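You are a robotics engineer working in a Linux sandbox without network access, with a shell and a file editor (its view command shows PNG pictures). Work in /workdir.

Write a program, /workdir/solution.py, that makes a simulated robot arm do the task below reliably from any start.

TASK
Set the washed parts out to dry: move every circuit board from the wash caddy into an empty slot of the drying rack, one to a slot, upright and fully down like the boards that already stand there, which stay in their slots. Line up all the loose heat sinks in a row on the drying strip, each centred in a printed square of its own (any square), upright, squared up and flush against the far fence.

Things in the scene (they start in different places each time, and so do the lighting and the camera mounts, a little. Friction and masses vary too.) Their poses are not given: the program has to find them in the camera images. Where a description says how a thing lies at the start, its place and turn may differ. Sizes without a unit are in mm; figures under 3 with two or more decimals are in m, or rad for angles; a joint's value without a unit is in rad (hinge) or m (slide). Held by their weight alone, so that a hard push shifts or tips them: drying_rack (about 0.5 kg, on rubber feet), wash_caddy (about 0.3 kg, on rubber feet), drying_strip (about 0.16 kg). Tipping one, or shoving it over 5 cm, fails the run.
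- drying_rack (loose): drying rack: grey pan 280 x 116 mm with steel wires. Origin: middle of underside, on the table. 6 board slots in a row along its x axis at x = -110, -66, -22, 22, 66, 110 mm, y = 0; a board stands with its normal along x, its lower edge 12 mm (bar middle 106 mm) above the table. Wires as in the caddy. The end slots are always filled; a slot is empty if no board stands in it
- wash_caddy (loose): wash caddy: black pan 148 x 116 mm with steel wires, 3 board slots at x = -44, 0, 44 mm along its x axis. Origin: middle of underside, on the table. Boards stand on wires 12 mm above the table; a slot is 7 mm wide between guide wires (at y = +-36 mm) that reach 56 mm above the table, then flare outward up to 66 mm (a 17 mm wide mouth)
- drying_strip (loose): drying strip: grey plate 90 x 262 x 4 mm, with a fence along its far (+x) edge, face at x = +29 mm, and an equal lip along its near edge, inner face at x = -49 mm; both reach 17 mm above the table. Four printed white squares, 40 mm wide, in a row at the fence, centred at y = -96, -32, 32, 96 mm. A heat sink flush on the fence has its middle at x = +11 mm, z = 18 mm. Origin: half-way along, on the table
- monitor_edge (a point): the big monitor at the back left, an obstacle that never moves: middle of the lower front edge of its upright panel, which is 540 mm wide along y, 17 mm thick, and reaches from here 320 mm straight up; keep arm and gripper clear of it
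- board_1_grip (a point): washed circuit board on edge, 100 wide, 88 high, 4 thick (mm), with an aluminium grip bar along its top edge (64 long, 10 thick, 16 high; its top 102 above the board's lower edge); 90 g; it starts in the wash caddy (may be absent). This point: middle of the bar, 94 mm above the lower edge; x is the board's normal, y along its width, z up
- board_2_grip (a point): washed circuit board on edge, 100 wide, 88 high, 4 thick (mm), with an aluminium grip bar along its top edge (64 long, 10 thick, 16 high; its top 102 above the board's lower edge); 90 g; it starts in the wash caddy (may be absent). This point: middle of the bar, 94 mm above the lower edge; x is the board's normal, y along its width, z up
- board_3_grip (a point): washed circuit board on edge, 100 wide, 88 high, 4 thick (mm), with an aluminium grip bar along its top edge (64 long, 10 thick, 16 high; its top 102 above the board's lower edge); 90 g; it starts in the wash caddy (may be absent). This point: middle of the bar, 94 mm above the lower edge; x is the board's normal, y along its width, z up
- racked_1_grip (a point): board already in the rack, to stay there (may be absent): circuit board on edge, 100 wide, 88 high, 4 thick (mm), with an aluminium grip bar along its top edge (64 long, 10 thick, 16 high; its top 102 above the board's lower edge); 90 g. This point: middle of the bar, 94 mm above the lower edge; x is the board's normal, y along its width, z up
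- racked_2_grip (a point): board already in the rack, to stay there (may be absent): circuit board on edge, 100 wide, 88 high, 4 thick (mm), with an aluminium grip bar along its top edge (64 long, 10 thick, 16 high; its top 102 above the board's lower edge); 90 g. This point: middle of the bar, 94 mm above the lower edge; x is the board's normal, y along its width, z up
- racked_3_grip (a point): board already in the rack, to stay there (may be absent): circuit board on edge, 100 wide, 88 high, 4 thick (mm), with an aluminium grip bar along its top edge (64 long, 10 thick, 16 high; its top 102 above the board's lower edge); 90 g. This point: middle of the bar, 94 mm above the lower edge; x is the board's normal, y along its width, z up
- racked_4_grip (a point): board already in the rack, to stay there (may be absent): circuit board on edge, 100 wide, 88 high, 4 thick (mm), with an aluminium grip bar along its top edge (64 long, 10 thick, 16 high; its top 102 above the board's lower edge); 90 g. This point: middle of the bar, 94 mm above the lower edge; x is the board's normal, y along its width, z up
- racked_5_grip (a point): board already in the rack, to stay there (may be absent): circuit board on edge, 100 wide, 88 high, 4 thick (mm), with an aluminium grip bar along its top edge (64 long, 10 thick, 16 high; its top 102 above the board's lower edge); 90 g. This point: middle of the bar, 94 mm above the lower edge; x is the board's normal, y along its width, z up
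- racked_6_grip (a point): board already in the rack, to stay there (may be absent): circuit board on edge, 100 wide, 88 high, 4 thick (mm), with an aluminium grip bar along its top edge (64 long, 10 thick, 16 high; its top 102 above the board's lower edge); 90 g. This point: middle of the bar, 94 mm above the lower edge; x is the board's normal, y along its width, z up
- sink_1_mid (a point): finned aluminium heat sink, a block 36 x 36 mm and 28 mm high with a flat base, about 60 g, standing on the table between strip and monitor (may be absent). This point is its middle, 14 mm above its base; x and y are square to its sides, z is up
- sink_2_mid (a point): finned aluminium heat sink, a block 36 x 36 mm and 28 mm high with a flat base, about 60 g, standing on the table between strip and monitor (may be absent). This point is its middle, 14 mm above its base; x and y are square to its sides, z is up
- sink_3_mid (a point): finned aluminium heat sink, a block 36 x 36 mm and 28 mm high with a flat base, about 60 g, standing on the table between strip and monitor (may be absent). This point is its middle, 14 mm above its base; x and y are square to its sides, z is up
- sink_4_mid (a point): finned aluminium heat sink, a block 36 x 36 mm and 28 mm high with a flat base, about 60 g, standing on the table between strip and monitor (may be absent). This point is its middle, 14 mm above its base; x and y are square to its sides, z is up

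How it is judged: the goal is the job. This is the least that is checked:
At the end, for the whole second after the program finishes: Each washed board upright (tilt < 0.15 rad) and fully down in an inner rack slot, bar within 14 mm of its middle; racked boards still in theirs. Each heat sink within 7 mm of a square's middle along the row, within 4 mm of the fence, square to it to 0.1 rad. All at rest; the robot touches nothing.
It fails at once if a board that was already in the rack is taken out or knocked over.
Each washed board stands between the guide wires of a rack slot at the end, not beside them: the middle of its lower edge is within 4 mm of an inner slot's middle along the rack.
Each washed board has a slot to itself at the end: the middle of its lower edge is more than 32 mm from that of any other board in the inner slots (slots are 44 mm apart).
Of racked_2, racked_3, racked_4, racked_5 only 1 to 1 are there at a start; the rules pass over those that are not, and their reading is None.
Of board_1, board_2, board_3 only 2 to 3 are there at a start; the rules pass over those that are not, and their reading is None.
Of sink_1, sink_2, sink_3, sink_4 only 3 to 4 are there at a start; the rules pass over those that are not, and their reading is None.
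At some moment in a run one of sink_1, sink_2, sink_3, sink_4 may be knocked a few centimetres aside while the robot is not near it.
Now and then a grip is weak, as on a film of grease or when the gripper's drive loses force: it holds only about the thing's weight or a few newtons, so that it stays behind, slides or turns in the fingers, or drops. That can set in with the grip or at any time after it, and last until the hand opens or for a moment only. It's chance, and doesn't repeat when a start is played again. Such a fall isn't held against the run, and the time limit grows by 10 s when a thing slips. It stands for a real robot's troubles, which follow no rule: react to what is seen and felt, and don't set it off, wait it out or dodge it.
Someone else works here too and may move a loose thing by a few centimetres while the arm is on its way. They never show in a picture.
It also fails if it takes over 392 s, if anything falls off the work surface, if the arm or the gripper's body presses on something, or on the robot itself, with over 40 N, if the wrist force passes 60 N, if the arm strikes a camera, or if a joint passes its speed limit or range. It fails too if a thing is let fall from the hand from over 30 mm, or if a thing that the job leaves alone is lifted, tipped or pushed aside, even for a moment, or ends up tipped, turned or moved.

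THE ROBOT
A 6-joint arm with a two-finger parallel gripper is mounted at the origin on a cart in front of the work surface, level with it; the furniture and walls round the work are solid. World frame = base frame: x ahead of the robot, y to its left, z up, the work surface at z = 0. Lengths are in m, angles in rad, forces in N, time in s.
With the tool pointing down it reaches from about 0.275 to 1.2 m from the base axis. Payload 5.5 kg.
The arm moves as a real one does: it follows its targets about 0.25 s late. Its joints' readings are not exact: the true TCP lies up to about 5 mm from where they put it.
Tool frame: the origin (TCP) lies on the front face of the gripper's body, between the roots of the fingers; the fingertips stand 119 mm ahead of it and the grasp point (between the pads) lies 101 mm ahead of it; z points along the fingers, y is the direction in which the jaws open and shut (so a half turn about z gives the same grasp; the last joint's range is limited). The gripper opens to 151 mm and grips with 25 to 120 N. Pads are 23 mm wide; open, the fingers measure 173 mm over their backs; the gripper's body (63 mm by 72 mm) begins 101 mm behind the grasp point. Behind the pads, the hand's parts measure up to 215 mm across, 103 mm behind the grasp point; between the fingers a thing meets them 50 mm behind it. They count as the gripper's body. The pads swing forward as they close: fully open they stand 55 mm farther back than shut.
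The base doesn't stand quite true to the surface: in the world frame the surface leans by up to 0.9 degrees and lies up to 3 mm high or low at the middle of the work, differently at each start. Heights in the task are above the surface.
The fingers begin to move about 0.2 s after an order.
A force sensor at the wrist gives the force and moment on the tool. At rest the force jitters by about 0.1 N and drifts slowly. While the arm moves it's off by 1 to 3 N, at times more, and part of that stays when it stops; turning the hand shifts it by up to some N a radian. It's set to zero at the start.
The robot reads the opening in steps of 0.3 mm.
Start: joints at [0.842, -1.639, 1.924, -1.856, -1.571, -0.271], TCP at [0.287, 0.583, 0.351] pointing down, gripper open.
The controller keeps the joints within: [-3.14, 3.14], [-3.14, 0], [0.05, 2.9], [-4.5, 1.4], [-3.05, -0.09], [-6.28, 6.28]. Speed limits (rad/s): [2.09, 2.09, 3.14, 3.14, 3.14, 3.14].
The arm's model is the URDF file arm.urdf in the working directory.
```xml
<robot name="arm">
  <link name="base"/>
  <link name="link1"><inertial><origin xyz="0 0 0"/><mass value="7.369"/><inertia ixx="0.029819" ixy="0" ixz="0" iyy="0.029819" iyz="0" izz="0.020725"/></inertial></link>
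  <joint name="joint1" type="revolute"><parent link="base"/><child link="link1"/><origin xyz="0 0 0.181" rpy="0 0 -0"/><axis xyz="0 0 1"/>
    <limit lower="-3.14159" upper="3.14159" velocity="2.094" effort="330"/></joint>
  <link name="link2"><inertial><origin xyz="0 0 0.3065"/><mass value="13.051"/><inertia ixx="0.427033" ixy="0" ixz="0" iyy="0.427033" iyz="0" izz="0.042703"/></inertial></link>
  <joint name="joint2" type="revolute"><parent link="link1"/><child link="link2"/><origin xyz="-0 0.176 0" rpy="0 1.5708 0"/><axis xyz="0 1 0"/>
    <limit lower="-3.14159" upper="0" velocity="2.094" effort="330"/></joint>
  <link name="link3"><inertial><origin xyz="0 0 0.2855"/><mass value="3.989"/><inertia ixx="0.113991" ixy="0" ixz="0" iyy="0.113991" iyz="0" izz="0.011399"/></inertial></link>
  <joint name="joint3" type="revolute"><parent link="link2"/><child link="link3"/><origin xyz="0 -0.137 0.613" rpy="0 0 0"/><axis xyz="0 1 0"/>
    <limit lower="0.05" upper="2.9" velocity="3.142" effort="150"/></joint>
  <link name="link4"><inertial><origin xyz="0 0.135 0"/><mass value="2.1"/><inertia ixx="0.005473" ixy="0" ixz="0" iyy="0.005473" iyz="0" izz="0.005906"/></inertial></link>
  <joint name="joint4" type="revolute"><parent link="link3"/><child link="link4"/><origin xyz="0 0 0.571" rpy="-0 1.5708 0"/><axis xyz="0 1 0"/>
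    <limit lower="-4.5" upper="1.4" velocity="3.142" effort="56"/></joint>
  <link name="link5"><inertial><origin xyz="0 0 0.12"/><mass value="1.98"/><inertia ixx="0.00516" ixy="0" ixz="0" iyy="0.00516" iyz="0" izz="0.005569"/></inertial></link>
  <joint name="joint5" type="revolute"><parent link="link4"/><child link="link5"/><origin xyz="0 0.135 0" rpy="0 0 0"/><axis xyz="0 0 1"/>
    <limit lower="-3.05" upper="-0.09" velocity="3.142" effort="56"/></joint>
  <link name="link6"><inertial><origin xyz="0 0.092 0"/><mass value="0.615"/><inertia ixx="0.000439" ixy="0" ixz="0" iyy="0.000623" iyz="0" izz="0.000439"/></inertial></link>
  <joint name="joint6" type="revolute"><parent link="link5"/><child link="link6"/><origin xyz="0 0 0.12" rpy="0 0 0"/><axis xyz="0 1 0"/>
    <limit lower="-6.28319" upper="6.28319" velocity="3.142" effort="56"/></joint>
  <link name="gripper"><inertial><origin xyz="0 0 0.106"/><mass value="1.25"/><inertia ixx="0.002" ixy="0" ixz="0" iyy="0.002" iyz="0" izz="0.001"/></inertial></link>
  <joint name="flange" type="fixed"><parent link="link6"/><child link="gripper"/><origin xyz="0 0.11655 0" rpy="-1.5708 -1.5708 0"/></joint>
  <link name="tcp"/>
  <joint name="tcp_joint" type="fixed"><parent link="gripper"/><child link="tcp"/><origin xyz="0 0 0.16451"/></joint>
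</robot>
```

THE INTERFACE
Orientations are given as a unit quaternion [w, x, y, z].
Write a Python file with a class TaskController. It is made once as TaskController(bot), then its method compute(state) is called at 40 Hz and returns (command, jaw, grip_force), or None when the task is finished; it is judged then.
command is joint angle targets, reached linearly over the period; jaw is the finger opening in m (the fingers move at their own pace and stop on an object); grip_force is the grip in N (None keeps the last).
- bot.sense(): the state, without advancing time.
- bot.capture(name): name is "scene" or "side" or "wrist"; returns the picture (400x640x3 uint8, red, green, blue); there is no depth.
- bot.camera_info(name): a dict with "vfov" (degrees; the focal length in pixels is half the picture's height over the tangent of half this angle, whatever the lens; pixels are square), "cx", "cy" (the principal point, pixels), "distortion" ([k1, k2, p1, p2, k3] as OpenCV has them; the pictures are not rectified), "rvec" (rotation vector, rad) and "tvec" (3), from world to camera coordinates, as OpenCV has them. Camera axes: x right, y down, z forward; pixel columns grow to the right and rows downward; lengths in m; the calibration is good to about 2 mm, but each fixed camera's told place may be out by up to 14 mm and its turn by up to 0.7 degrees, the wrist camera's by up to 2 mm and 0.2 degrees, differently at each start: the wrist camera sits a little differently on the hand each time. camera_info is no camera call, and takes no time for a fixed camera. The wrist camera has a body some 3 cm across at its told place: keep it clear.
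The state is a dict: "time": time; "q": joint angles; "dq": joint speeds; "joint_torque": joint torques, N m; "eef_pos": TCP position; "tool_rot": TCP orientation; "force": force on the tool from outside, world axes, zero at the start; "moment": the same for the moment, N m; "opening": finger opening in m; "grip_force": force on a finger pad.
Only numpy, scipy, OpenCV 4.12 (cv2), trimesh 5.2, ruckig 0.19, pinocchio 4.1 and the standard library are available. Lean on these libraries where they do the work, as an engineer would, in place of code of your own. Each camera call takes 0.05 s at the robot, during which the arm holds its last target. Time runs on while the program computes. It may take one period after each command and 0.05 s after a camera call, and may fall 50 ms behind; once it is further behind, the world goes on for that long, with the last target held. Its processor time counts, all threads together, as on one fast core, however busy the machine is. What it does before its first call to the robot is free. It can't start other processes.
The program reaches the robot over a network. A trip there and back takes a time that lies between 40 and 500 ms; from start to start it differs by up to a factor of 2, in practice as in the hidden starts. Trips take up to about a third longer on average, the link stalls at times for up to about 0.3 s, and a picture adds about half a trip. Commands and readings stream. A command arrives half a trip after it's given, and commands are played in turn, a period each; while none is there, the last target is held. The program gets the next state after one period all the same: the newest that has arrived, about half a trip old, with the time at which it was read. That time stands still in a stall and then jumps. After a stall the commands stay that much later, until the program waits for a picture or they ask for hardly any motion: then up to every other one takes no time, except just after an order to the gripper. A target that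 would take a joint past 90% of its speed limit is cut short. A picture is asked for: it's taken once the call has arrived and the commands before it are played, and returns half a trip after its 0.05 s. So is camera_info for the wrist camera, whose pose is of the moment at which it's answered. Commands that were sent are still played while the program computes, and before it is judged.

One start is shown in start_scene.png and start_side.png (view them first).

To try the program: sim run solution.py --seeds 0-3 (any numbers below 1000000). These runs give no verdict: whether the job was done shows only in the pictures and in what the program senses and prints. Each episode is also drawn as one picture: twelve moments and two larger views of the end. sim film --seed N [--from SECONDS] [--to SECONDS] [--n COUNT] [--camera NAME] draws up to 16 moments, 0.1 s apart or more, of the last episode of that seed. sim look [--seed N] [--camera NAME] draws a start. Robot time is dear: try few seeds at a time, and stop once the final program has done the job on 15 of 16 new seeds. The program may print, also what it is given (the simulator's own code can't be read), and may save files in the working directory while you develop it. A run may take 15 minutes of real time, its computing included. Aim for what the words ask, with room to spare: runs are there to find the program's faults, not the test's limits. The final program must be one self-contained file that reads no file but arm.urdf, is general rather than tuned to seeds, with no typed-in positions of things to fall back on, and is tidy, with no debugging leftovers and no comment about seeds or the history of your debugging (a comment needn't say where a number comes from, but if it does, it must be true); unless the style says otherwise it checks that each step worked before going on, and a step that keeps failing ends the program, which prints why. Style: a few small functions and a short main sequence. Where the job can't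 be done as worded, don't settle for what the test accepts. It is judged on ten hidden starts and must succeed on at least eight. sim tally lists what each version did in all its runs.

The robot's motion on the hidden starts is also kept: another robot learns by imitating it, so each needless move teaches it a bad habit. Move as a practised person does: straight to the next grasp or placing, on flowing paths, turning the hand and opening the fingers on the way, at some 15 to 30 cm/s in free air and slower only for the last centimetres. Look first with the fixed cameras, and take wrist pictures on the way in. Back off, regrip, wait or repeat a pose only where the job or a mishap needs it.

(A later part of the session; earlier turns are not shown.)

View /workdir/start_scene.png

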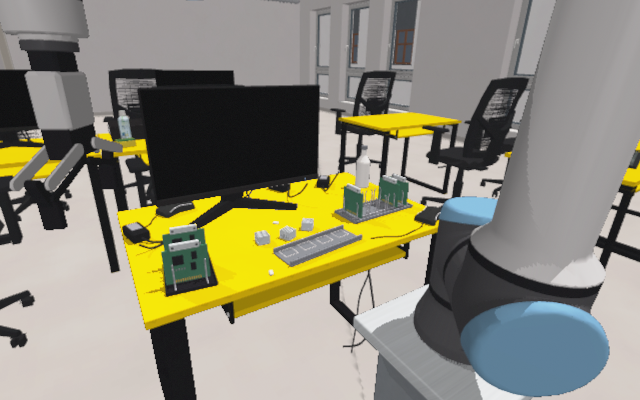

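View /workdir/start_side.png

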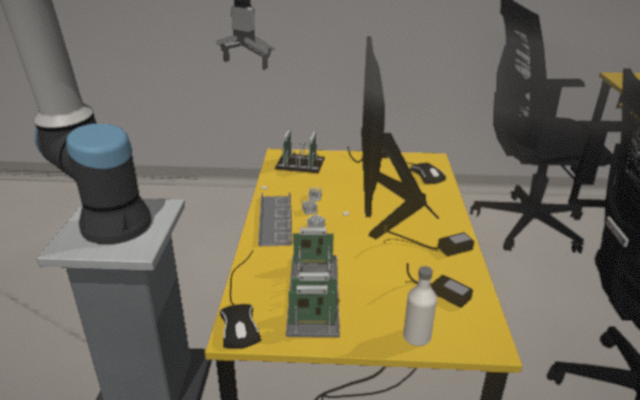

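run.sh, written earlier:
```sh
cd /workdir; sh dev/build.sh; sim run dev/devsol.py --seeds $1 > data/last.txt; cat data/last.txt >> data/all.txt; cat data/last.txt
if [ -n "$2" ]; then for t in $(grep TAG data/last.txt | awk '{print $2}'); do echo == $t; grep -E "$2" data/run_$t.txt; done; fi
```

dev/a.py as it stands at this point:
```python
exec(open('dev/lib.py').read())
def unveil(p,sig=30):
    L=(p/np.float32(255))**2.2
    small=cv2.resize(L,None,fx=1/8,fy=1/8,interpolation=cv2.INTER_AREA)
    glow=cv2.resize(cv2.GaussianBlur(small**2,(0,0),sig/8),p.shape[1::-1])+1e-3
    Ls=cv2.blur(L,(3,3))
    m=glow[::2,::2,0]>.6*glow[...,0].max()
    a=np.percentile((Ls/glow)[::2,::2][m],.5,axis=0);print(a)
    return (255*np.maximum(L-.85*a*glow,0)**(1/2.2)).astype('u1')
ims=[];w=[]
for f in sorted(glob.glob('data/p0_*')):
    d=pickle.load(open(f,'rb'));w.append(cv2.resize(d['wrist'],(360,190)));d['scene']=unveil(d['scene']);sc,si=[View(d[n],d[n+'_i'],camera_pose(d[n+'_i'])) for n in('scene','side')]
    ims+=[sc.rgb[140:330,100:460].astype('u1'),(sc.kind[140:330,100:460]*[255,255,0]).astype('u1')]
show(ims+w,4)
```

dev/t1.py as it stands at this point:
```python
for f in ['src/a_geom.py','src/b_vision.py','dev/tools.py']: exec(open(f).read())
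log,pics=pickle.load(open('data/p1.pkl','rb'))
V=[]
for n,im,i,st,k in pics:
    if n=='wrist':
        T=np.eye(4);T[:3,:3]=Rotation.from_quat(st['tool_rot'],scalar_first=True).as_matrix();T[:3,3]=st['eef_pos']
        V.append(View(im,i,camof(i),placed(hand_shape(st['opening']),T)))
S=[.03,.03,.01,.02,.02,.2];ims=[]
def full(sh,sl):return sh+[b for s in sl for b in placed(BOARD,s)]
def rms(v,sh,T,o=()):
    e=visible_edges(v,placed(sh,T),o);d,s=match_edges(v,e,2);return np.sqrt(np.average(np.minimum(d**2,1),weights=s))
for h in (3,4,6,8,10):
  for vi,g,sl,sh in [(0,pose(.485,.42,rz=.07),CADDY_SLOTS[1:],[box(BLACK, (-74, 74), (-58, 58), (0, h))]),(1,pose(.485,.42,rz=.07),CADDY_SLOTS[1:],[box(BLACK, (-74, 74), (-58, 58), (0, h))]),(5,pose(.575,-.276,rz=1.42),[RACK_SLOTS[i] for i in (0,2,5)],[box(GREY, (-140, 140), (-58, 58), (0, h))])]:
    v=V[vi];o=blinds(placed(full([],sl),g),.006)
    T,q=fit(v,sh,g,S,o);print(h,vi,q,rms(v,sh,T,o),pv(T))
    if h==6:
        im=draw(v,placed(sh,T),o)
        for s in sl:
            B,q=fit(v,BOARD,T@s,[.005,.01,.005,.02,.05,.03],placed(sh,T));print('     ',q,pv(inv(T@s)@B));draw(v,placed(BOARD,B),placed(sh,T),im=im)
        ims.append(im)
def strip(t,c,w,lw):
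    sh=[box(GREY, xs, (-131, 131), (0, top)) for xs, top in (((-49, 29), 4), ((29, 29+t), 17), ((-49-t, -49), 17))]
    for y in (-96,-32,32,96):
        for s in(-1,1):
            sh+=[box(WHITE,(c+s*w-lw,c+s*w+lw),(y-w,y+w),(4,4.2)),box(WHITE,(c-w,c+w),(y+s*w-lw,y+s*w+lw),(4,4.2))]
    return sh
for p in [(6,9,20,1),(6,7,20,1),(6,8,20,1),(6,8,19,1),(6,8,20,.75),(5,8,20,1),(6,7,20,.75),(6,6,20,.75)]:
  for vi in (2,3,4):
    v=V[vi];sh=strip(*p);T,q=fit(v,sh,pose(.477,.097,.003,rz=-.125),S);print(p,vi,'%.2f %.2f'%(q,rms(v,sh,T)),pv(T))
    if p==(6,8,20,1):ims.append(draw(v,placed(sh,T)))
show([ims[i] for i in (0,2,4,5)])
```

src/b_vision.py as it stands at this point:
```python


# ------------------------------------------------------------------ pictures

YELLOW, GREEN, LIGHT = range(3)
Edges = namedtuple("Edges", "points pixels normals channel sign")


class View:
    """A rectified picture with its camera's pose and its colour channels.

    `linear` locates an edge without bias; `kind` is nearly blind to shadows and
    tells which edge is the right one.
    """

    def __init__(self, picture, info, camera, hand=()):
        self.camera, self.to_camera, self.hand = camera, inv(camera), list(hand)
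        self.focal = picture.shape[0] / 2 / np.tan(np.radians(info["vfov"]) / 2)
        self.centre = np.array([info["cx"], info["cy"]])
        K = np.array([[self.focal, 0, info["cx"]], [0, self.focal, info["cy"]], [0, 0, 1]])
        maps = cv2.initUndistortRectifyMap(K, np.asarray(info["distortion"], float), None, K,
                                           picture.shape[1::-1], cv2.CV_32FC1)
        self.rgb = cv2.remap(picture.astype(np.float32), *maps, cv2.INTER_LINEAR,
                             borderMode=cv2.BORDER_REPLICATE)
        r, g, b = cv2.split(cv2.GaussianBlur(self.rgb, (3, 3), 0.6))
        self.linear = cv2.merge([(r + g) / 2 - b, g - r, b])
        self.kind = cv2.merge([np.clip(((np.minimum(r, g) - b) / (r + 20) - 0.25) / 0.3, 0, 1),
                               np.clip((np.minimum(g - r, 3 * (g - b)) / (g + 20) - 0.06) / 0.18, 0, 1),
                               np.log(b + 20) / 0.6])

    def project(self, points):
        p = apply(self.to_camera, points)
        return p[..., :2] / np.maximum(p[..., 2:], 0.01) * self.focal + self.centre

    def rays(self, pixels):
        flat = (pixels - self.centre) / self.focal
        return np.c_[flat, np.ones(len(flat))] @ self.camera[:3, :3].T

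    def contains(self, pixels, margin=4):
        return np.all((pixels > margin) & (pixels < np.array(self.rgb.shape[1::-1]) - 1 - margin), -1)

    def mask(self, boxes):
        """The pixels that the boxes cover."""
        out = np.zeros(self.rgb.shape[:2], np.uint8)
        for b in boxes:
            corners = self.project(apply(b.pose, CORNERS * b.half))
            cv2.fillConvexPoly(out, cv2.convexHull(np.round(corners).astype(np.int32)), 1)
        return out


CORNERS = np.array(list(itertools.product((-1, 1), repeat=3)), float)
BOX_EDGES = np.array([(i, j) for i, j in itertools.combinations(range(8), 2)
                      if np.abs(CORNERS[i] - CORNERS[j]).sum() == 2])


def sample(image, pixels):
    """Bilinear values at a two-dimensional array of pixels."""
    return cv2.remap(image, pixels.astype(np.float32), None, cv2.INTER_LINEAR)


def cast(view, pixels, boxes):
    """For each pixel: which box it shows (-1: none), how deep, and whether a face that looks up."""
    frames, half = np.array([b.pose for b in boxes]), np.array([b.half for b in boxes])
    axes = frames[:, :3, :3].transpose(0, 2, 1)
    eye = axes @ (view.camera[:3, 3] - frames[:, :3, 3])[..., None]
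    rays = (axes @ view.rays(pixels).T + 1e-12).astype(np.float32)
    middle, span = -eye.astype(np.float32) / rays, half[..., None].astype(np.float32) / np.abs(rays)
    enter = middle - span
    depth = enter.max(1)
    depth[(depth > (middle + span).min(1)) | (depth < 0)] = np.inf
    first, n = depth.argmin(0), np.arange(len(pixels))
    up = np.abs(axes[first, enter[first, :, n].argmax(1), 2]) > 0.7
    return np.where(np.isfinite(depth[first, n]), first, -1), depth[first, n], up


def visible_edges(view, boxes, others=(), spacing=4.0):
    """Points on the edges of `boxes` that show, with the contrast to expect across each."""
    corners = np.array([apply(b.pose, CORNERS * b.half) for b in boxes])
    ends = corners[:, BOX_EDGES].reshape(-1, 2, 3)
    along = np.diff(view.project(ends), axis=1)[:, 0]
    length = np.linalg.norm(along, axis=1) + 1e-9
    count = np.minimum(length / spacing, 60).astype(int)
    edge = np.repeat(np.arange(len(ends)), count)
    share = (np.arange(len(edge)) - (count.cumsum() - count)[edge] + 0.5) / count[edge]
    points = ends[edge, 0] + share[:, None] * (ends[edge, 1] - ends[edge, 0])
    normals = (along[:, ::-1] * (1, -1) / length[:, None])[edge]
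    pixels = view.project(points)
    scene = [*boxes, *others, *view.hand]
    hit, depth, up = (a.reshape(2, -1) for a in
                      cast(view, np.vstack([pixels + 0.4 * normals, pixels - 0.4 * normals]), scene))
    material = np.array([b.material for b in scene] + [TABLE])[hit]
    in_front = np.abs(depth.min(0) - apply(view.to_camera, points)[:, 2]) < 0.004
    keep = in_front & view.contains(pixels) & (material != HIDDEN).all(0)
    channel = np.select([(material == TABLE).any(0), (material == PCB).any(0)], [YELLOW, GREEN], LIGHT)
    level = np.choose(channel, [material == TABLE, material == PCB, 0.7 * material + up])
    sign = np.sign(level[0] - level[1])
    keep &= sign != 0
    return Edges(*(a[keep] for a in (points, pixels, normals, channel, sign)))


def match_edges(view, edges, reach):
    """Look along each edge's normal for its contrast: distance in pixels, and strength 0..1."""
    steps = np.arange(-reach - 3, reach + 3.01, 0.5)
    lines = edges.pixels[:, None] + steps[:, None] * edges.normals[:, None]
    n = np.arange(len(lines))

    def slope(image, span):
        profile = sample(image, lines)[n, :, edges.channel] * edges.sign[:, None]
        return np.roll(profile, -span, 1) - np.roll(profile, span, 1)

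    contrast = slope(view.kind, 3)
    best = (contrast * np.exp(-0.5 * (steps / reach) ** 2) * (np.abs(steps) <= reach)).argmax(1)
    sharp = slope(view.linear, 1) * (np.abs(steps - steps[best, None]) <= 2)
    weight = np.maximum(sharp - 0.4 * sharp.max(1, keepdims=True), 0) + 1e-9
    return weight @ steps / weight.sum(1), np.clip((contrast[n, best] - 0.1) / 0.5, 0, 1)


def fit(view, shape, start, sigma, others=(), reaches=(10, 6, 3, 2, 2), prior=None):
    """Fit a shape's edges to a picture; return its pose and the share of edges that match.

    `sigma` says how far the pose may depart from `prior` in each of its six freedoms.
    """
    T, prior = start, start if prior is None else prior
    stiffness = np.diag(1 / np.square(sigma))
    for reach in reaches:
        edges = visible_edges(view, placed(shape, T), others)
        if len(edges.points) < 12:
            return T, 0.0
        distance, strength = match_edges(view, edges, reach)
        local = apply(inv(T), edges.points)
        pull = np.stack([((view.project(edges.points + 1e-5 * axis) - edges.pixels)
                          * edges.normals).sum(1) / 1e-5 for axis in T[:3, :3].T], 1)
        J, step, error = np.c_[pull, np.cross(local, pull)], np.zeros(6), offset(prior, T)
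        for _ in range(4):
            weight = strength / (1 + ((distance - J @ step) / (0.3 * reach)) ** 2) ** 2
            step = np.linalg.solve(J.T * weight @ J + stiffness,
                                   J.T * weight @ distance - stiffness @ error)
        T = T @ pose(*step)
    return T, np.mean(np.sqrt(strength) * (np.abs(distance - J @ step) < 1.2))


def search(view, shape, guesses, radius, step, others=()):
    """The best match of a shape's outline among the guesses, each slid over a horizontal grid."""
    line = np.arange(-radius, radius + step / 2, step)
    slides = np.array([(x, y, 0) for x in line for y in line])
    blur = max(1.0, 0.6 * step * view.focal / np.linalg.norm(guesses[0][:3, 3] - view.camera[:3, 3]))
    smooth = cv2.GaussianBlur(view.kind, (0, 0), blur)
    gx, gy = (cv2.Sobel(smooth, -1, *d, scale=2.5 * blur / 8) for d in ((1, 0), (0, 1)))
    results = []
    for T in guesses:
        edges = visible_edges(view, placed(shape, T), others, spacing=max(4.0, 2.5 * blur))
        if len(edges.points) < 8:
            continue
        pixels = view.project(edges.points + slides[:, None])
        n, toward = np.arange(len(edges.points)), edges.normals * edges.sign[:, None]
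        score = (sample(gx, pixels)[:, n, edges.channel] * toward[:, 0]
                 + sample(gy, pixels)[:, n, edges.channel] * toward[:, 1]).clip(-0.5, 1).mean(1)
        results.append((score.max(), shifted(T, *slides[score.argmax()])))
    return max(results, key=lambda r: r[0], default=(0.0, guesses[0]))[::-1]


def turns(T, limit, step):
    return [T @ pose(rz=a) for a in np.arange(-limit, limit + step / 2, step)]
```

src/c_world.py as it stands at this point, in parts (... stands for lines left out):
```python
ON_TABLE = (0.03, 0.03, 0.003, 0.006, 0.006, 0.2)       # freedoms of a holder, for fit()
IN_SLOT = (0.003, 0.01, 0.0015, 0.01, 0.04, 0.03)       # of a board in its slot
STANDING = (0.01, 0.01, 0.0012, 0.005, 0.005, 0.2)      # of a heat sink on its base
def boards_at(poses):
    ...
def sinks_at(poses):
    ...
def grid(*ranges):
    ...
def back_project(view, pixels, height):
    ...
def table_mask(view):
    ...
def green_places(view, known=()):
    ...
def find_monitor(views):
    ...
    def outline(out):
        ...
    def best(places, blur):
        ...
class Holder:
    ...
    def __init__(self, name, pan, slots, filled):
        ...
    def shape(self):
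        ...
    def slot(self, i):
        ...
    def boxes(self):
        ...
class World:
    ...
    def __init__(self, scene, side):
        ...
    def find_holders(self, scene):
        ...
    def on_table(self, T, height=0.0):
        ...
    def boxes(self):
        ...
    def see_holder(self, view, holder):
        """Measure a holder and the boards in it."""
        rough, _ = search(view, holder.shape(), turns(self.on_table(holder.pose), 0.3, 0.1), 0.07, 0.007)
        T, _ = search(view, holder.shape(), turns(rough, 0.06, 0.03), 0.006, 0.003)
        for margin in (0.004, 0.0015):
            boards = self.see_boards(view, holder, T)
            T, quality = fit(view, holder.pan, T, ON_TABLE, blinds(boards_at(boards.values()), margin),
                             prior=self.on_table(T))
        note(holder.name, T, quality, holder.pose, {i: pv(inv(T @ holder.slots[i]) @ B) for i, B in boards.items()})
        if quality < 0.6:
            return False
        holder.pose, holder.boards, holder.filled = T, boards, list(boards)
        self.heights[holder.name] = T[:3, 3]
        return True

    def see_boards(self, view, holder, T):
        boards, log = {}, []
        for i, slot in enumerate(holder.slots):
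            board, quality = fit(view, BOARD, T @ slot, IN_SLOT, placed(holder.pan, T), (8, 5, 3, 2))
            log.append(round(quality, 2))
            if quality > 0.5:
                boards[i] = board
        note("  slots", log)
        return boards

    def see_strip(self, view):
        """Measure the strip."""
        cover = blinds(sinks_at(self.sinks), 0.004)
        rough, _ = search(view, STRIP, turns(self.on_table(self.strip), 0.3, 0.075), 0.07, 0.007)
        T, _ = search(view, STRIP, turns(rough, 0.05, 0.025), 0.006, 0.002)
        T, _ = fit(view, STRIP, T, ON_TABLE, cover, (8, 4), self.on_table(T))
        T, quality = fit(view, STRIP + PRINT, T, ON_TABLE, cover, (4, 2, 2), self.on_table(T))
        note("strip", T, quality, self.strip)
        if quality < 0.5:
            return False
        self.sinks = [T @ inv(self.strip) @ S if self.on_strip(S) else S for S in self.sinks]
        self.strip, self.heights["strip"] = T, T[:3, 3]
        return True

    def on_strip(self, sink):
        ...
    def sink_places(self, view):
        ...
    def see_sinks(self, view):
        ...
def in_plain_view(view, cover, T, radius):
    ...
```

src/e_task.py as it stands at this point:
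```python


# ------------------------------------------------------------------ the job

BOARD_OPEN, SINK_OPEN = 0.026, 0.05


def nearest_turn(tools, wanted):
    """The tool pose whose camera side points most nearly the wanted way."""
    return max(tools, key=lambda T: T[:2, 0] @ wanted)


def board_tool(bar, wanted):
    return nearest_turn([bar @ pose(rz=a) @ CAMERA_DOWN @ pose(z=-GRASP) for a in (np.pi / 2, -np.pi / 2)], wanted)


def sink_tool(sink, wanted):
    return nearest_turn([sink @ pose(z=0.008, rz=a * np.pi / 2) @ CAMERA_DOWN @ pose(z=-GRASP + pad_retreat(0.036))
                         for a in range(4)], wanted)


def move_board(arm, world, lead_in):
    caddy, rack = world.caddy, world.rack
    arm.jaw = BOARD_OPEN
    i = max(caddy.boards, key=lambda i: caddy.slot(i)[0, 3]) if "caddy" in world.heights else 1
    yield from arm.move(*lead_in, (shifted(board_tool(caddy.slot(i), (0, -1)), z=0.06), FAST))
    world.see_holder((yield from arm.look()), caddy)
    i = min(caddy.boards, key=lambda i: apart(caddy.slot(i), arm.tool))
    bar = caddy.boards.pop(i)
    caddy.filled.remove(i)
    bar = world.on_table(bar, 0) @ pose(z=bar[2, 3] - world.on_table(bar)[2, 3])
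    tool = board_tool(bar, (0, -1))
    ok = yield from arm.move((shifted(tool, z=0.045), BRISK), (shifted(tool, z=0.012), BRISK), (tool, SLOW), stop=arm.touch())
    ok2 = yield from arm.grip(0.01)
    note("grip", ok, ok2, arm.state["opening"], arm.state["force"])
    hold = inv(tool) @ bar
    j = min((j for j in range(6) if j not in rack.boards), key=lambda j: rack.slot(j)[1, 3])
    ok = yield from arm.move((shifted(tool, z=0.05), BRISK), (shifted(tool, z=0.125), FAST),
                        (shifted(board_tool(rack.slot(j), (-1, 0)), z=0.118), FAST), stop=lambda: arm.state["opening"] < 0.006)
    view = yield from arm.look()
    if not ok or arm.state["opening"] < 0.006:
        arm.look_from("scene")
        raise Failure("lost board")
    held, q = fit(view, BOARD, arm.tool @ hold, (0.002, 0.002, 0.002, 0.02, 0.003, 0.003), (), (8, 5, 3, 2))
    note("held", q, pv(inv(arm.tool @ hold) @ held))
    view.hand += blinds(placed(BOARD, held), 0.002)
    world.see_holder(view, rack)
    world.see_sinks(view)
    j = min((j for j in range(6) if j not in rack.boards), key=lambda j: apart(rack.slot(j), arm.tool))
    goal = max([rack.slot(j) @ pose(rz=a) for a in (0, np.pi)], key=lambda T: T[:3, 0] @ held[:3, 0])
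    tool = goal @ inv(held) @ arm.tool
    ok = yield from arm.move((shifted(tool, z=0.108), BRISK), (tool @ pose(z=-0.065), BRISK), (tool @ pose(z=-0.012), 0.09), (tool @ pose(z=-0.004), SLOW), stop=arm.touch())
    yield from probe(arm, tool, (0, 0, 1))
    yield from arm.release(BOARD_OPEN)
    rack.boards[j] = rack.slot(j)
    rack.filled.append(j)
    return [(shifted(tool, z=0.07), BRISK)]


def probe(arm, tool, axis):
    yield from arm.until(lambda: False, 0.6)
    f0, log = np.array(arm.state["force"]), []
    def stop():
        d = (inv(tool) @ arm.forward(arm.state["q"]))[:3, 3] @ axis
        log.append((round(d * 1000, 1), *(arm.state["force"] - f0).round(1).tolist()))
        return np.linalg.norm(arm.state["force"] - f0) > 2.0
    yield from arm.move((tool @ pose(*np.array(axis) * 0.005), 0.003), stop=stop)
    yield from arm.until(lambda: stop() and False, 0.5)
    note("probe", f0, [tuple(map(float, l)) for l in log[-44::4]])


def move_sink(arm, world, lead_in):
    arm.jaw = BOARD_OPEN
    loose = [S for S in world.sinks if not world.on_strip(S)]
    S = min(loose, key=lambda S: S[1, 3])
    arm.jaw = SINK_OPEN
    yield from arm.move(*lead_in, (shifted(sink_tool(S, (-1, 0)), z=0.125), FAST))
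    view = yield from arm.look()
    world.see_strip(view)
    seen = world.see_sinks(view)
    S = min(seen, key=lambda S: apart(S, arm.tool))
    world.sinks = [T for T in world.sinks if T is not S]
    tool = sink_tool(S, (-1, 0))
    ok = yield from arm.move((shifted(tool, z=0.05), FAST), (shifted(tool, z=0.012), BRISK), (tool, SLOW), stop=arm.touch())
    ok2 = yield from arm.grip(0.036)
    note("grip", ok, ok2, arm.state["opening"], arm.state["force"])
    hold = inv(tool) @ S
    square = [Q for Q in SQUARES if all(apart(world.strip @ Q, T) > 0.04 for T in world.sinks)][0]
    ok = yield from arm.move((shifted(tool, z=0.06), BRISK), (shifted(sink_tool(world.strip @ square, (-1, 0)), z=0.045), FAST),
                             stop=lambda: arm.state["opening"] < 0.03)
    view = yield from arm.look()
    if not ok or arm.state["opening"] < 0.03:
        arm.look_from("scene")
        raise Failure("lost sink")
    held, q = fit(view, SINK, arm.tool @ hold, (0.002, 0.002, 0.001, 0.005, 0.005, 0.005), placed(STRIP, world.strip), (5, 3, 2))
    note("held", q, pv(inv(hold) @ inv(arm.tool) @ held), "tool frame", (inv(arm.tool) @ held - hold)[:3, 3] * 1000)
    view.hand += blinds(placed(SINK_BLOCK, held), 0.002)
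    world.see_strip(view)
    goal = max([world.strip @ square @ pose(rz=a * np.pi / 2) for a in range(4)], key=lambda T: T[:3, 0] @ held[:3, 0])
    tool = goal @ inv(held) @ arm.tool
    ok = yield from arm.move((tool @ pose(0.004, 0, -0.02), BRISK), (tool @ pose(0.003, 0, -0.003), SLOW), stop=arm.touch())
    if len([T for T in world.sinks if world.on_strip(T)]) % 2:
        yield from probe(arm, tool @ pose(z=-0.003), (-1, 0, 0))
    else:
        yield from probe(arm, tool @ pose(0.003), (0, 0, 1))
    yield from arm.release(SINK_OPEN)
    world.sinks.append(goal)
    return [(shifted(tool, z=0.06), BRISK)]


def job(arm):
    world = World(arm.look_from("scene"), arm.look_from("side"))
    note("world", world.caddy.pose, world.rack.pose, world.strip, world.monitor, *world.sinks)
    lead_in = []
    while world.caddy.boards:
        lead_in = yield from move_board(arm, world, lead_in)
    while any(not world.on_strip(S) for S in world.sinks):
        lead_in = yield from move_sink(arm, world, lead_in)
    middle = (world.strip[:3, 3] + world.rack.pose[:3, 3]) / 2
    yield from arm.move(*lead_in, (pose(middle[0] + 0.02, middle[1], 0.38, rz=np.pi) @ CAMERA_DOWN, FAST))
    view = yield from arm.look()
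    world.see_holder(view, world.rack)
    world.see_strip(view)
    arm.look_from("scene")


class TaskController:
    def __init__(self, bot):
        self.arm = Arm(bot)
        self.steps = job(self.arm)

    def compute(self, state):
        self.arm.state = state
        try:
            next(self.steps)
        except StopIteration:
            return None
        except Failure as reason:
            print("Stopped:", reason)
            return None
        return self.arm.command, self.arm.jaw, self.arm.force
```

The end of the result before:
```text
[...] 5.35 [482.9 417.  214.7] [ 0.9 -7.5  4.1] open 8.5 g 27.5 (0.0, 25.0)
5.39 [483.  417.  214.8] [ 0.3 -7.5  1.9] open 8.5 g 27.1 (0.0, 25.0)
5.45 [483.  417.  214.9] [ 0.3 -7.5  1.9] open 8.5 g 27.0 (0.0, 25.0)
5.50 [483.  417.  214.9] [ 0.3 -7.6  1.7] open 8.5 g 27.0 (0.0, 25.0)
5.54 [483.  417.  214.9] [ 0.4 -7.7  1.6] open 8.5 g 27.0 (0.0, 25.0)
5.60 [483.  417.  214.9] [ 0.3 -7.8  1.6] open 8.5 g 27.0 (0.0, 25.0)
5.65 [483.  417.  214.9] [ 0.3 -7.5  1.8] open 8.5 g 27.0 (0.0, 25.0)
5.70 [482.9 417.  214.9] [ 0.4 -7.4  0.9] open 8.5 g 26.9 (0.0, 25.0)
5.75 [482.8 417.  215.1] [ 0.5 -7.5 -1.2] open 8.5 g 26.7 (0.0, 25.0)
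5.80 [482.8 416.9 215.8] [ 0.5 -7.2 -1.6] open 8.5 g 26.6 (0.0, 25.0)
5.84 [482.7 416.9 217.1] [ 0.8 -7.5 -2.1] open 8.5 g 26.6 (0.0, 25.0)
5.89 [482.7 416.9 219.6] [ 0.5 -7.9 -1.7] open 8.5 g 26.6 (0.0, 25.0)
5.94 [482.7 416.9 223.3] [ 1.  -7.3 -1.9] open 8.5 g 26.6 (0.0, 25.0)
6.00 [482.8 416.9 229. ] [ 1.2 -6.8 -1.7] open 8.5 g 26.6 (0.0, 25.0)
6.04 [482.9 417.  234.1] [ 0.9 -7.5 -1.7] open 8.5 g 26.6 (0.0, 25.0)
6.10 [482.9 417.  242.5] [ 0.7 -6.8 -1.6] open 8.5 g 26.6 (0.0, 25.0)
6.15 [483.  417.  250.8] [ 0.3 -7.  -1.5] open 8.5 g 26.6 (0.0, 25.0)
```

```bash
cd /workdir; cat > dev/a.py <<'E'
exec(open('dev/lib.py').read())
R=load(2236268);ims=[]
for i in (8,9,11,12):
    v=mkview(R['views'][i]);r,g,b=cv2.split(cv2.GaussianBlur(v.rgb,(0,0),2))
    c=((b-r)/(b+r+1));ims.append(np.repeat(np.clip(128+c*1500,0,255).astype('u1')[...,None],3,2))
    l=np.log(cv2.GaussianBlur(v.rgb,(0,0),.8).sum(2)+40);ims.append(np.repeat(np.clip(128+(l-cv2.GaussianBlur(l,(0,0),3))*1500,0,255).astype('u1')[...,None],3,2))
show(ims)
E
python dev/a.py
```

View /workdir/data/v.png

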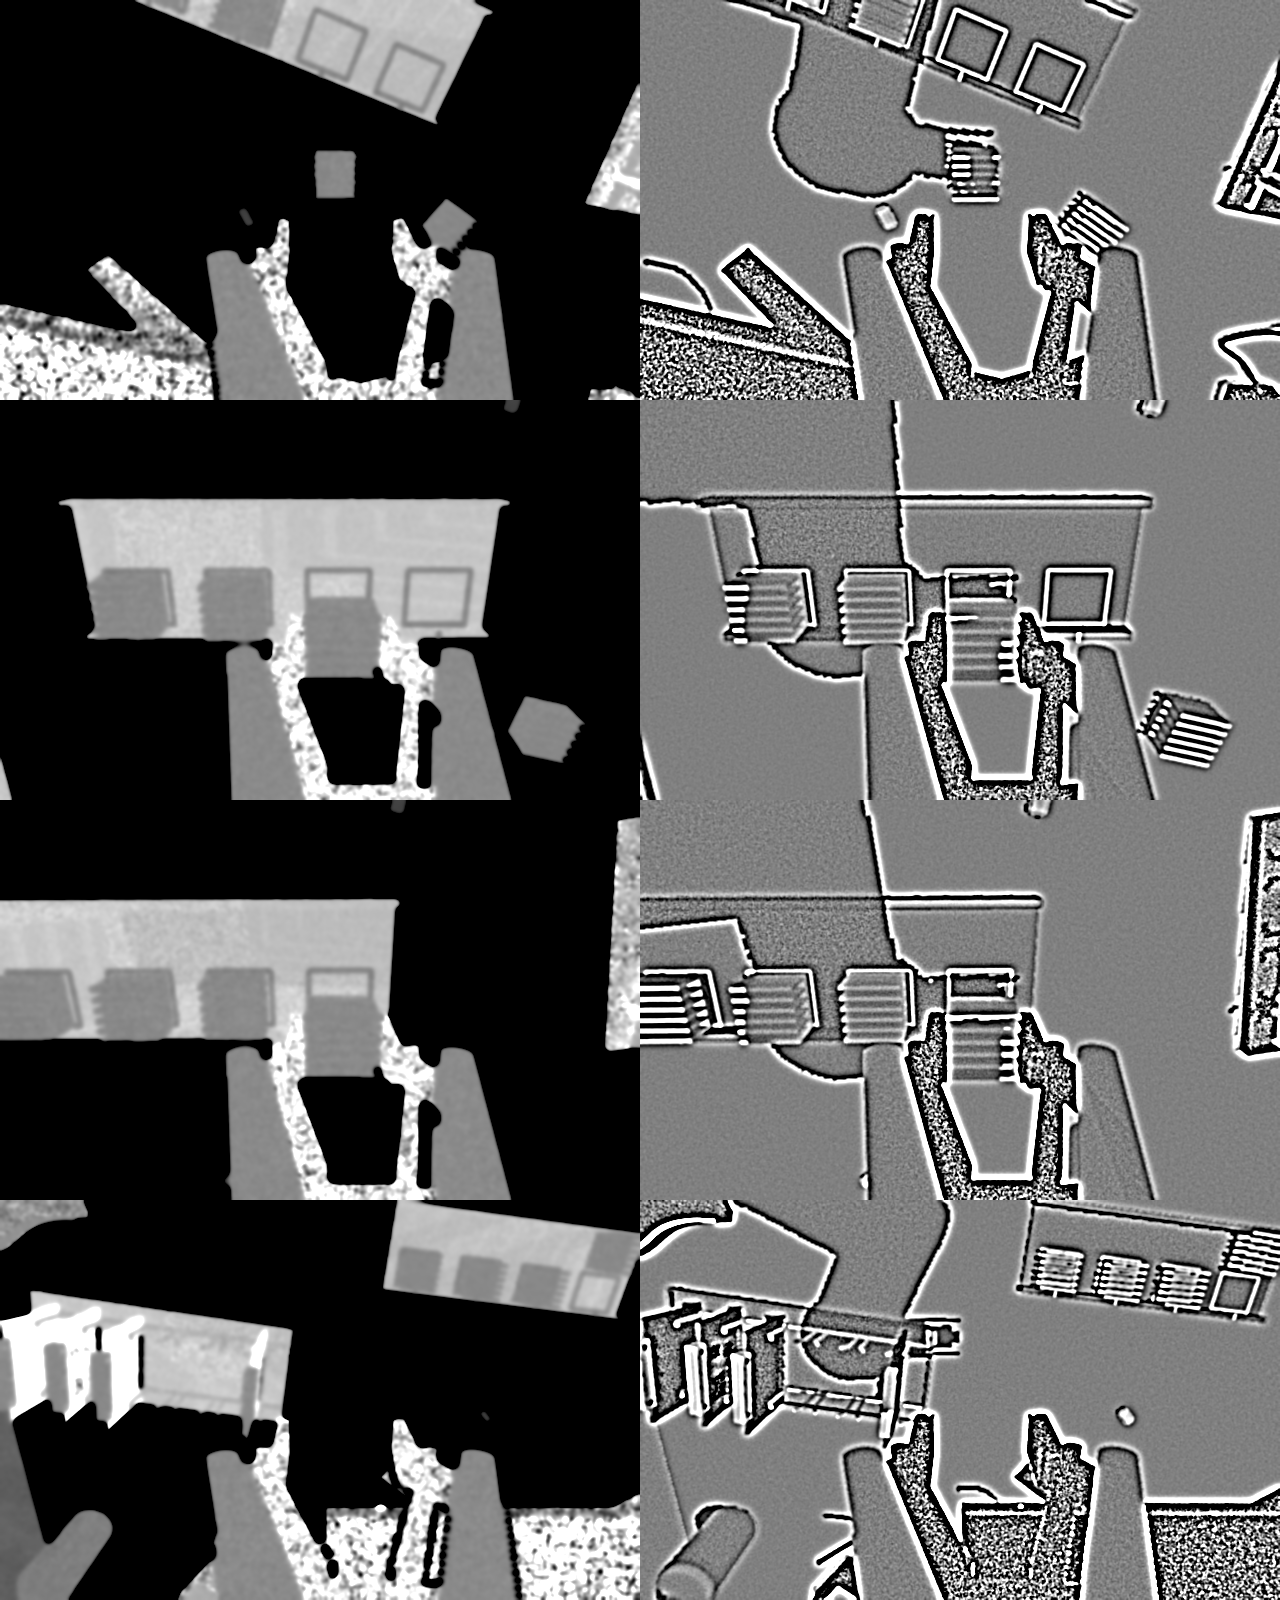

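```bash
cd /workdir; python - <<'E'
s=open('src/b_vision.py').read()
s=s.replace("np.log(b + 20) / 0.6])","np.log(b + 30) / 0.25])")
s=s.replace("""    best = (contrast * np.exp(-0.5 * (steps / reach) ** 2)""","""    best = (np.cbrt(contrast) * np.exp(-0.5 * (steps / reach) ** 2)""")
s=s.replace("""        local = apply(inv(T), edges.points)
""","""        strength *= np.where((edges.channel == LIGHT) & (reach > 4), 0.2, 1)
        local = apply(inv(T), edges.points)
""")
s=s.replace("""        score = (sample(gx, pixels)[:, n, edges.channel] * toward[:, 0]
                 + sample(gy, pixels)[:, n, edges.channel] * toward[:, 1]).clip(-0.5, 1).mean(1)
""","""        contrast = (sample(gx, pixels)[:, n, edges.channel] * toward[:, 0]
                    + sample(gy, pixels)[:, n, edges.channel] * toward[:, 1])
        score = np.average(contrast.clip(-0.5, 1), 1, np.where(edges.channel == LIGHT, 0.3, 1))
""")
s=s.replace("def fit(view, shape, start, sigma, others=(), reaches=(10, 6, 3, 2, 2), prior=None):","def fit(view, shape, start, sigma, others=(), reaches=(10, 6, 3, 2, 2), prior=None):")
s=s.replace("edges = visible_edges(view, placed(shape, T), others)\n        if len(edges.points) < 12","edges = visible_edges(view, placed(shape, T), others, 3.0)\n        if len(edges.points) < 12")
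open('src/b_vision.py','w').write(s)
s=open('src/c_world.py').read()
s=s.replace("""            board, quality = fit(view, BOARD, T @ slot, IN_SLOT, placed(holder.pan, T), (8, 5, 3, 2))
            log.append(round(quality, 2))
""","""            pan, upright = placed(holder.pan, T), T @ slot
            guesses = [upright @ pose(z=-0.094) @ pose(ry=lean) @ pose(0, y, 0.094)
                       for lean in (-0.04, 0, 0.04) for y in (-0.009, -0.003, 0.003, 0.009)]
            rough, _ = search(view, BOARD, guesses, 0, 0.003, pan)
            board, quality = fit(view, BOARD, rough, IN_SLOT, pan, (4, 3, 2), upright)
            log.append(round(float(quality), 2))
""")
s=s.replace("""        if quality < 0.5:
            return False
        self.sinks""","""        if quality < 0.6:
            return False
        self.sinks""")
open('src/c_world.py','w').write(s)
s=open('src/e_task.py').read()
s=s.replace("    world.see_strip(view)\n    seen =","    seen =")
s=s.replace("""    if len([T for T in world.sinks if world.on_strip(T)]) % 2:
        yield from probe(arm, tool @ pose(z=-0.003), (-1, 0, 0))
    else:
        yield from probe(arm, tool @ pose(0.003), (0, 0, 1))
""","""    yield from probe(arm, tool @ pose(0.001), (0, 0, 1))
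""").replace("tool @ pose(0.003, 0, -0.003), SLOW","tool @ pose(0.001, 0, -0.003), SLOW")
s=s.replace("""    middle = (world.strip[:3, 3] + world.rack.pose[:3, 3]) / 2
    yield from arm.move(*lead_in, (pose(middle[0] + 0.02, middle[1], 0.38, rz=np.pi) @ CAMERA_DOWN, FAST))
    view = yield from arm.look()
    world.see_holder(view, world.rack)
    world.see_strip(view)
    arm.look_from("scene")
""","""    yield from arm.move(*lead_in, (world.strip @ pose(0.02, 0, 0.27, rz=np.pi) @ CAMERA_DOWN, FAST))
    view = yield from arm.look()
    world.see_strip(view)
""")
s=s.replace("""        arm.look_from("scene")
        raise""","""        yield from arm.move((shifted(pose(*arm.tool[:2, 3], 0.38, rz=np.pi) @ CAMERA_DOWN), FAST))
        yield from arm.look()
        arm.look_from("scene")
        raise""")
s=s.replace("""    note("probe", f0, [tuple(map(float, l)) for l in log[-44::4]])""","""    note("probe contact at", next((l[0] for l in log if l[3] > 1.5), None), log[-1])""").replace("> 2.0\n","> 1.5\n").replace("0.005), 0.003)","0.005), 0.0025)")
open('src/e_task.py','w').write(s)
E
cat > dev/replay.py <<'E'
exec(open('dev/lib.py').read())
R=load(2236268);V=[mkview(r) for r in R['views']]
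w=World(V[0],V[1]);t=time.process_time()
w.see_holder(V[2],w.caddy);print(time.process_time()-t)
w.see_holder(V[3],w.rack);w.see_strip(V[5]);w.see_strip(V[11]);w.see_strip(V[12]);w.see_holder(V[12],w.rack)
for i in (4,6,8,10):w.see_sinks(V[i])
E
python dev/replay.py
```

```text
  slots [0.2, 0.9, 0.66]
  slots [0.18, 0.95, 0.65]
caddy [483.6 420.3 8.1 | 0.001 0.001 0.068] 0.951 [483.7 417.4 0.0 | 0.000 0.000 0.050] {1: '[-1.0 -3.1 -0.5 | -0.000 -0.013 0.002]', 2: '[-1.5 4.2 0.2 | -0.001 -0.010 -0.001]'}
0.11595876900000013
  slots [0.72, 0.09, 0.78, 0.02, 0.05, 0.7]
  slots [0.7, 0.11, 0.79, 0.05, 0.15, 0.84]
rack [573.6 -276.7 0.4 | 0.000 -0.004 1.425] 0.857 [558.2 -273.0 0.0 | 0.000 0.000 1.400] {0: '[1.6 -4.7 -1.0 | -0.000 0.008 -0.005]', 2: '[1.5 -3.9 -1.0 | -0.001 -0.008 0.003]', 5: '[2.7 0.2 -3.0 | -0.001 -0.003 0.003]'}
strip [475.6 97.5 2.9 | 0.002 0.000 -0.121] 0.862 [468.9 96.2 0.0 | 0.000 0.000 -0.150]
strip [481.6 96.0 4.8 | -0.002 -0.005 -0.106] 0.642 [475.6 97.5 2.9 | 0.002 0.000 -0.121]
strip [481.8 95.5 0.5 | 0.002 0.003 -0.122] 0.579 [481.6 96.0 4.8 | -0.002 -0.005 -0.106]
  slots [0.62, 0.7, 0.81, 0.1, 0.06, 0.8]
  slots [0.62, 0.71, 0.82, 0.11, 0.08, 0.81]
rack [576.1 -275.8 -0.4 | 0.003 -0.009 1.425] 0.654 [573.6 -276.7 0.4 | 0.000 -0.004 1.425] {0: '[-2.5 -3.7 -0.2 | -0.002 0.018 -0.015]', 1: '[2.4 -0.5 -1.0 | -0.003 0.073 -0.002]', 2: '[-1.4 -3.1 -0.7 | 0.001 0.015 -0.008]', 5: '[0.1 2.3 -0.1 | -0.002 0.008 -0.003]'}
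  sink [562.6 -77.1 16.2 | -0.001 -0.009 1.225] 0.814
  sink [612.3 -12.8 16.7 | -0.001 -0.007 1.161] 0.978
  sink [583.3 154.1 18.6 | 0.001 -0.009 1.846] 0.984
  sink [583.9 154.3 19.6 | 0.002 -0.008 1.842] 0.983
  sink [612.7 -13.0 16.8 | -0.000 -0.009 1.169] 0.839
  sink [585.7 155.5 19.8 | -0.002 -0.011 1.850] 0.815
  sink [604.4 262.9 19.7 | 0.001 -0.007 1.210] 0.943
  sink [604.4 262.9 19.7 | -0.001 -0.009 1.215] 0.815
```

```bash
cd /workdir; time sh dev/run.sh 1-5 'caddy|rack|held|probe|strip|grip'
```

```text
seed 1: stopped at 70.49 s: the force at the wrist passed 60 N (70.49 s, 1.68 s of it while the program computed)
  peaks (forces smoothed over 0.04 s; joint_speed as a share of its limit): {'wrist_N': 64.41, 'joint_speed': 0.4}; upsets: ['sink_2 knocked at 41.3 s']
seed 2: stopped at 11.26 s: the force at the wrist passed 60 N (11.26 s, 0.6 s of it while the program computed)
  peaks (forces smoothed over 0.04 s; joint_speed as a share of its limit): {'wrist_N': 61.57, 'joint_speed': 0.43}; upsets: ['sink_1 was moved 19 mm at 5.3 s']
seed 3: ran (42.04 s, 1.1 s of it while the program computed)
  peaks (forces smoothed over 0.04 s; joint_speed as a share of its limit): {'wrist_N': 11.18, 'joint_speed': 0.5}; upsets: ['sink_1 was moved 25 mm at 7.8 s', 'sink_4 knocked at 34.5 s']
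  printed:
    Stopped: lost board
    TAG 2238264
seed 4: ran (10.39 s, 0.42 s of it while the program computed)
  peaks (forces smoothed over 0.04 s; joint_speed as a share of its limit): {'wrist_N': 2.89, 'joint_speed': 0.51}
  printed:
    Stopped: lost board
    TAG 2238023
seed 5: ran (73.6 s, 1.7 s of it while the program computed)
  peaks (forces smoothed over 0.04 s; joint_speed as a share of its limit): {'wrist_N': 19.34, 'joint_speed': 0.41}
  printed:
    TAG 2238653
seed 1 drawn, picture: /workdir/pics/film_19_1.png
seed 2 drawn, picture: /workdir/pics/film_19_2.png
seed 3 drawn, picture: /workdir/pics/film_19_3.png
seed 4 drawn, picture: /workdir/pics/film_19_4.png
seed 5 drawn, picture: /workdir/pics/film_19_5.png
5 run
== 2238264
   3.6 caddy [488.7 400.4 1.1 | 0.001 -0.000 -0.102] 0.913 [477.4 414.5 0.0 | 0.000 0.000 -0.100] {1: '[-2.2 -1.9 0.4 | 0.001 -0.035 -0.002]', 2: '[-2.9 2.7 -0.2 | 0.001 -0.034 -0.006]'}
   5.8 grip True True 0.009 [-2.409 -1.117  3.515]
   9.6 held 0.465 [1.7 0.6 0.3 | -0.000 -0.000 -0.000]
   9.6 rack [569.4 -272.3 -1.0 | -0.000 -0.001 -1.551] 1.000 [577.3 -261.1 0.0 | 0.000 0.000 -1.550] {0: '[-0.6 -3.9 -1.6 | 0.006 0.011 0.014]', 1: '[-0.5 -3.1 -1.0 | 0.006 0.005 0.010]', 5: '[-1.2 -1.8 -0.9 | -0.002 -0.009 -0.007]'}
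  14.6 probe contact at -1.400 (np.float64(-1.0), -2.1, 1.5, 7.5)
  18.8 caddy [488.7 400.5 -0.6 | 0.006 0.001 -0.101] 0.930 [488.7 400.4 1.1 | 0.001 -0.000 -0.102] {0: '[-2.1 2.8 -0.3 | -0.007 -0.012 0.015]', 2: '[-2.6 2.9 0.0 | -0.001 -0.020 -0.001]'}
  20.9 grip True True 0.009 [-1.273 -1.318  2.985]
  24.7 held 0.456 [1.4 0.2 -0.3 | -0.006 -0.000 -0.000]
  24.7 rack [569.9 -272.4 -2.6 | 0.003 -0.000 -1.549] 0.982 [569.4 -272.3 -1.0 | -0.000 -0.001 -1.551] {0: '[-1.8 -3.8 -1.8 | 0.007 0.000 0.009]', 1: '[-1.6 -2.1 -1.1 | 0.002 0.003 0.007]', 4: '[-6.6 1.9 -0.4 | -0.002 -0.041 0.001]', 5: '[-0.7 -1.8 -0.2 | -0.002 -0.021 0.013]'}
  30.5 probe contact at 0.500 (np.float64(1.0), -2.6, 2.6, 11.0)
  34.7 caddy [488.4 400.3 1.6 | 0.003 0.000 -0.101] 0.865 [488.7 400.5 -0.6 | 0.006 0.001 -0.101] {0: '[-1.3 -1.7 0.1 | 0.000 -0.029 0.014]'}
  36.8 grip True True 0.009 [-1.098 -1.562  5.205]
== 2238023
   3.4 caddy [482.9 306.1 2.9 | -0.000 0.000 -0.252] 0.924 [479.7 314.8 0.0 | 0.000 0.000 -0.300] {0: '[0.3 2.5 -0.5 | 0.004 0.017 0.003]', 1: '[0.1 3.4 -0.3 | -0.002 0.003 -0.000]', 2: '[-0.2 -3.6 -0.6 | -0.000 -0.008 -0.003]'}
   5.5 grip True True 0.009 [3.252 2.488 4.797]
== 2238653
   3.4 caddy [461.6 342.6 3.6 | 0.002 0.000 -0.104] 0.911 [470.3 350.5 0.0 | 0.000 0.000 -0.100] {0: '[-1.4 -2.3 -4.9 | 0.002 -0.003 0.002]', 2: '[-0.5 -0.2 -4.7 | 0.004 -0.001 -0.001]'}
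   5.6 grip True True 0.009 [ 1.167 -2.991  2.714]
   9.3 held 0.626 [0.6 0.3 0.6 | 0.009 -0.000 -0.001]
   9.3 rack [580.4 -271.5 -4.9 | 0.004 -0.003 1.500] 0.965 [593.2 -260.5 0.0 | 0.000 0.000 1.500] {0: '[0.6 3.6 -1.0 | 0.003 0.009 -0.005]', 1: '[0.3 -0.2 -0.7 | 0.001 0.000 -0.001]', 5: '[1.3 -1.1 -2.4 | -0.003 -0.011 0.010]'}
  16.3 probe contact at 3.400 (np.float64(4.1), -0.3, 0.4, 3.2)
  20.2 caddy [461.3 342.5 4.3 | 0.013 0.003 -0.104] 0.867 [461.6 342.6 3.6 | 0.002 0.000 -0.104] {0: '[-0.4 -2.4 -0.3 | -0.003 -0.008 0.001]'}
  22.2 grip True True 0.009 [-0.302 -2.655  3.122]
  25.7 held 0.500 [0.8 1.1 -1.2 | -0.020 -0.000 -0.001]
  25.7 rack [581.0 -270.2 -6.2 | -0.000 -0.012 1.501] 0.975 [580.4 -271.5 -4.9 | 0.004 -0.003 1.500] {0: '[-1.3 3.0 -1.3 | -0.002 0.016 -0.003]', 1: '[-0.7 -0.5 -0.9 | 0.000 0.018 -0.004]', 2: '[4.6 1.2 -0.8 | 0.001 0.053 0.000]', 5: '[0.2 -1.3 -1.2 | -0.007 -0.023 -0.002]'}
  30.3 probe contact at -2.100 (np.float64(-1.7), 0.1, 0.4, 5.9)
  34.9 grip True True 0.035 [-5.222 -2.308 14.366]
  36.2 held 0.826 [-0.3 -0.1 -0.1 | -0.000 0.000 0.000] tool frame [-0.092 -0.285  0.063]
  36.2 strip [433.1 69.3 -1.9 | 0.008 0.001 -0.068] 0.937 [447.8 73.0 0.0 | 0.000 0.000 -0.050]
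  40.5 probe contact at -0.100 (np.float64(0.0), -3.2, 1.5, 15.9)
  44.7 grip True True 0.035 [ 1.057 -3.073  0.623]
  46.1 held 0.843 [-0.3 -0.4 -0.3 | 0.000 -0.000 -0.001] tool frame [-0.425 -0.325  0.264]
  46.1 strip [433.9 69.1 -2.1 | 0.011 -0.008 -0.066] 0.931 [433.1 69.3 -1.9 | 0.008 0.001 -0.068]
  50.3 probe contact at -0.400 (np.float64(-0.2), -3.9, 0.6, 16.1)
  54.5 grip True True 0.035 [-4.273 -4.766 14.18 ]
  55.9 held 0.824 [-0.4 -0.2 -0.3 | 0.000 0.000 -0.000] tool frame [-0.184 -0.436  0.298]
  55.9 strip [434.2 68.7 -1.6 | 0.011 -0.009 -0.067] 0.967 [433.9 69.1 -2.1 | 0.011 -0.008 -0.066]
  60.3 probe contact at -0.000 (np.float64(0.1), -5.3, 0.3, 19.5)
  64.4 grip True True 0.035 [ 0.609 -2.613  0.353]
  65.8 held 0.877 [-0.3 0.1 -0.1 | 0.001 0.001 0.001] tool frame [ 0.086 -0.282  0.063]
  65.8 strip [435.1 68.7 -2.0 | 0.016 -0.008 -0.068] 0.991 [434.2 68.7 -1.6 | 0.011 -0.009 -0.067]
  69.8 probe contact at -0.800 (np.float64(-0.6), -4.6, -0.7, 17.0)
  71.8 strip [434.4 68.2 -2.8 | 0.012 -0.005 -0.070] 0.985 [435.1 68.7 -2.0 | 0.016 -0.008 -0.068]

real	1m45.392s
user	0m0.027s
sys	0m0.026s
```

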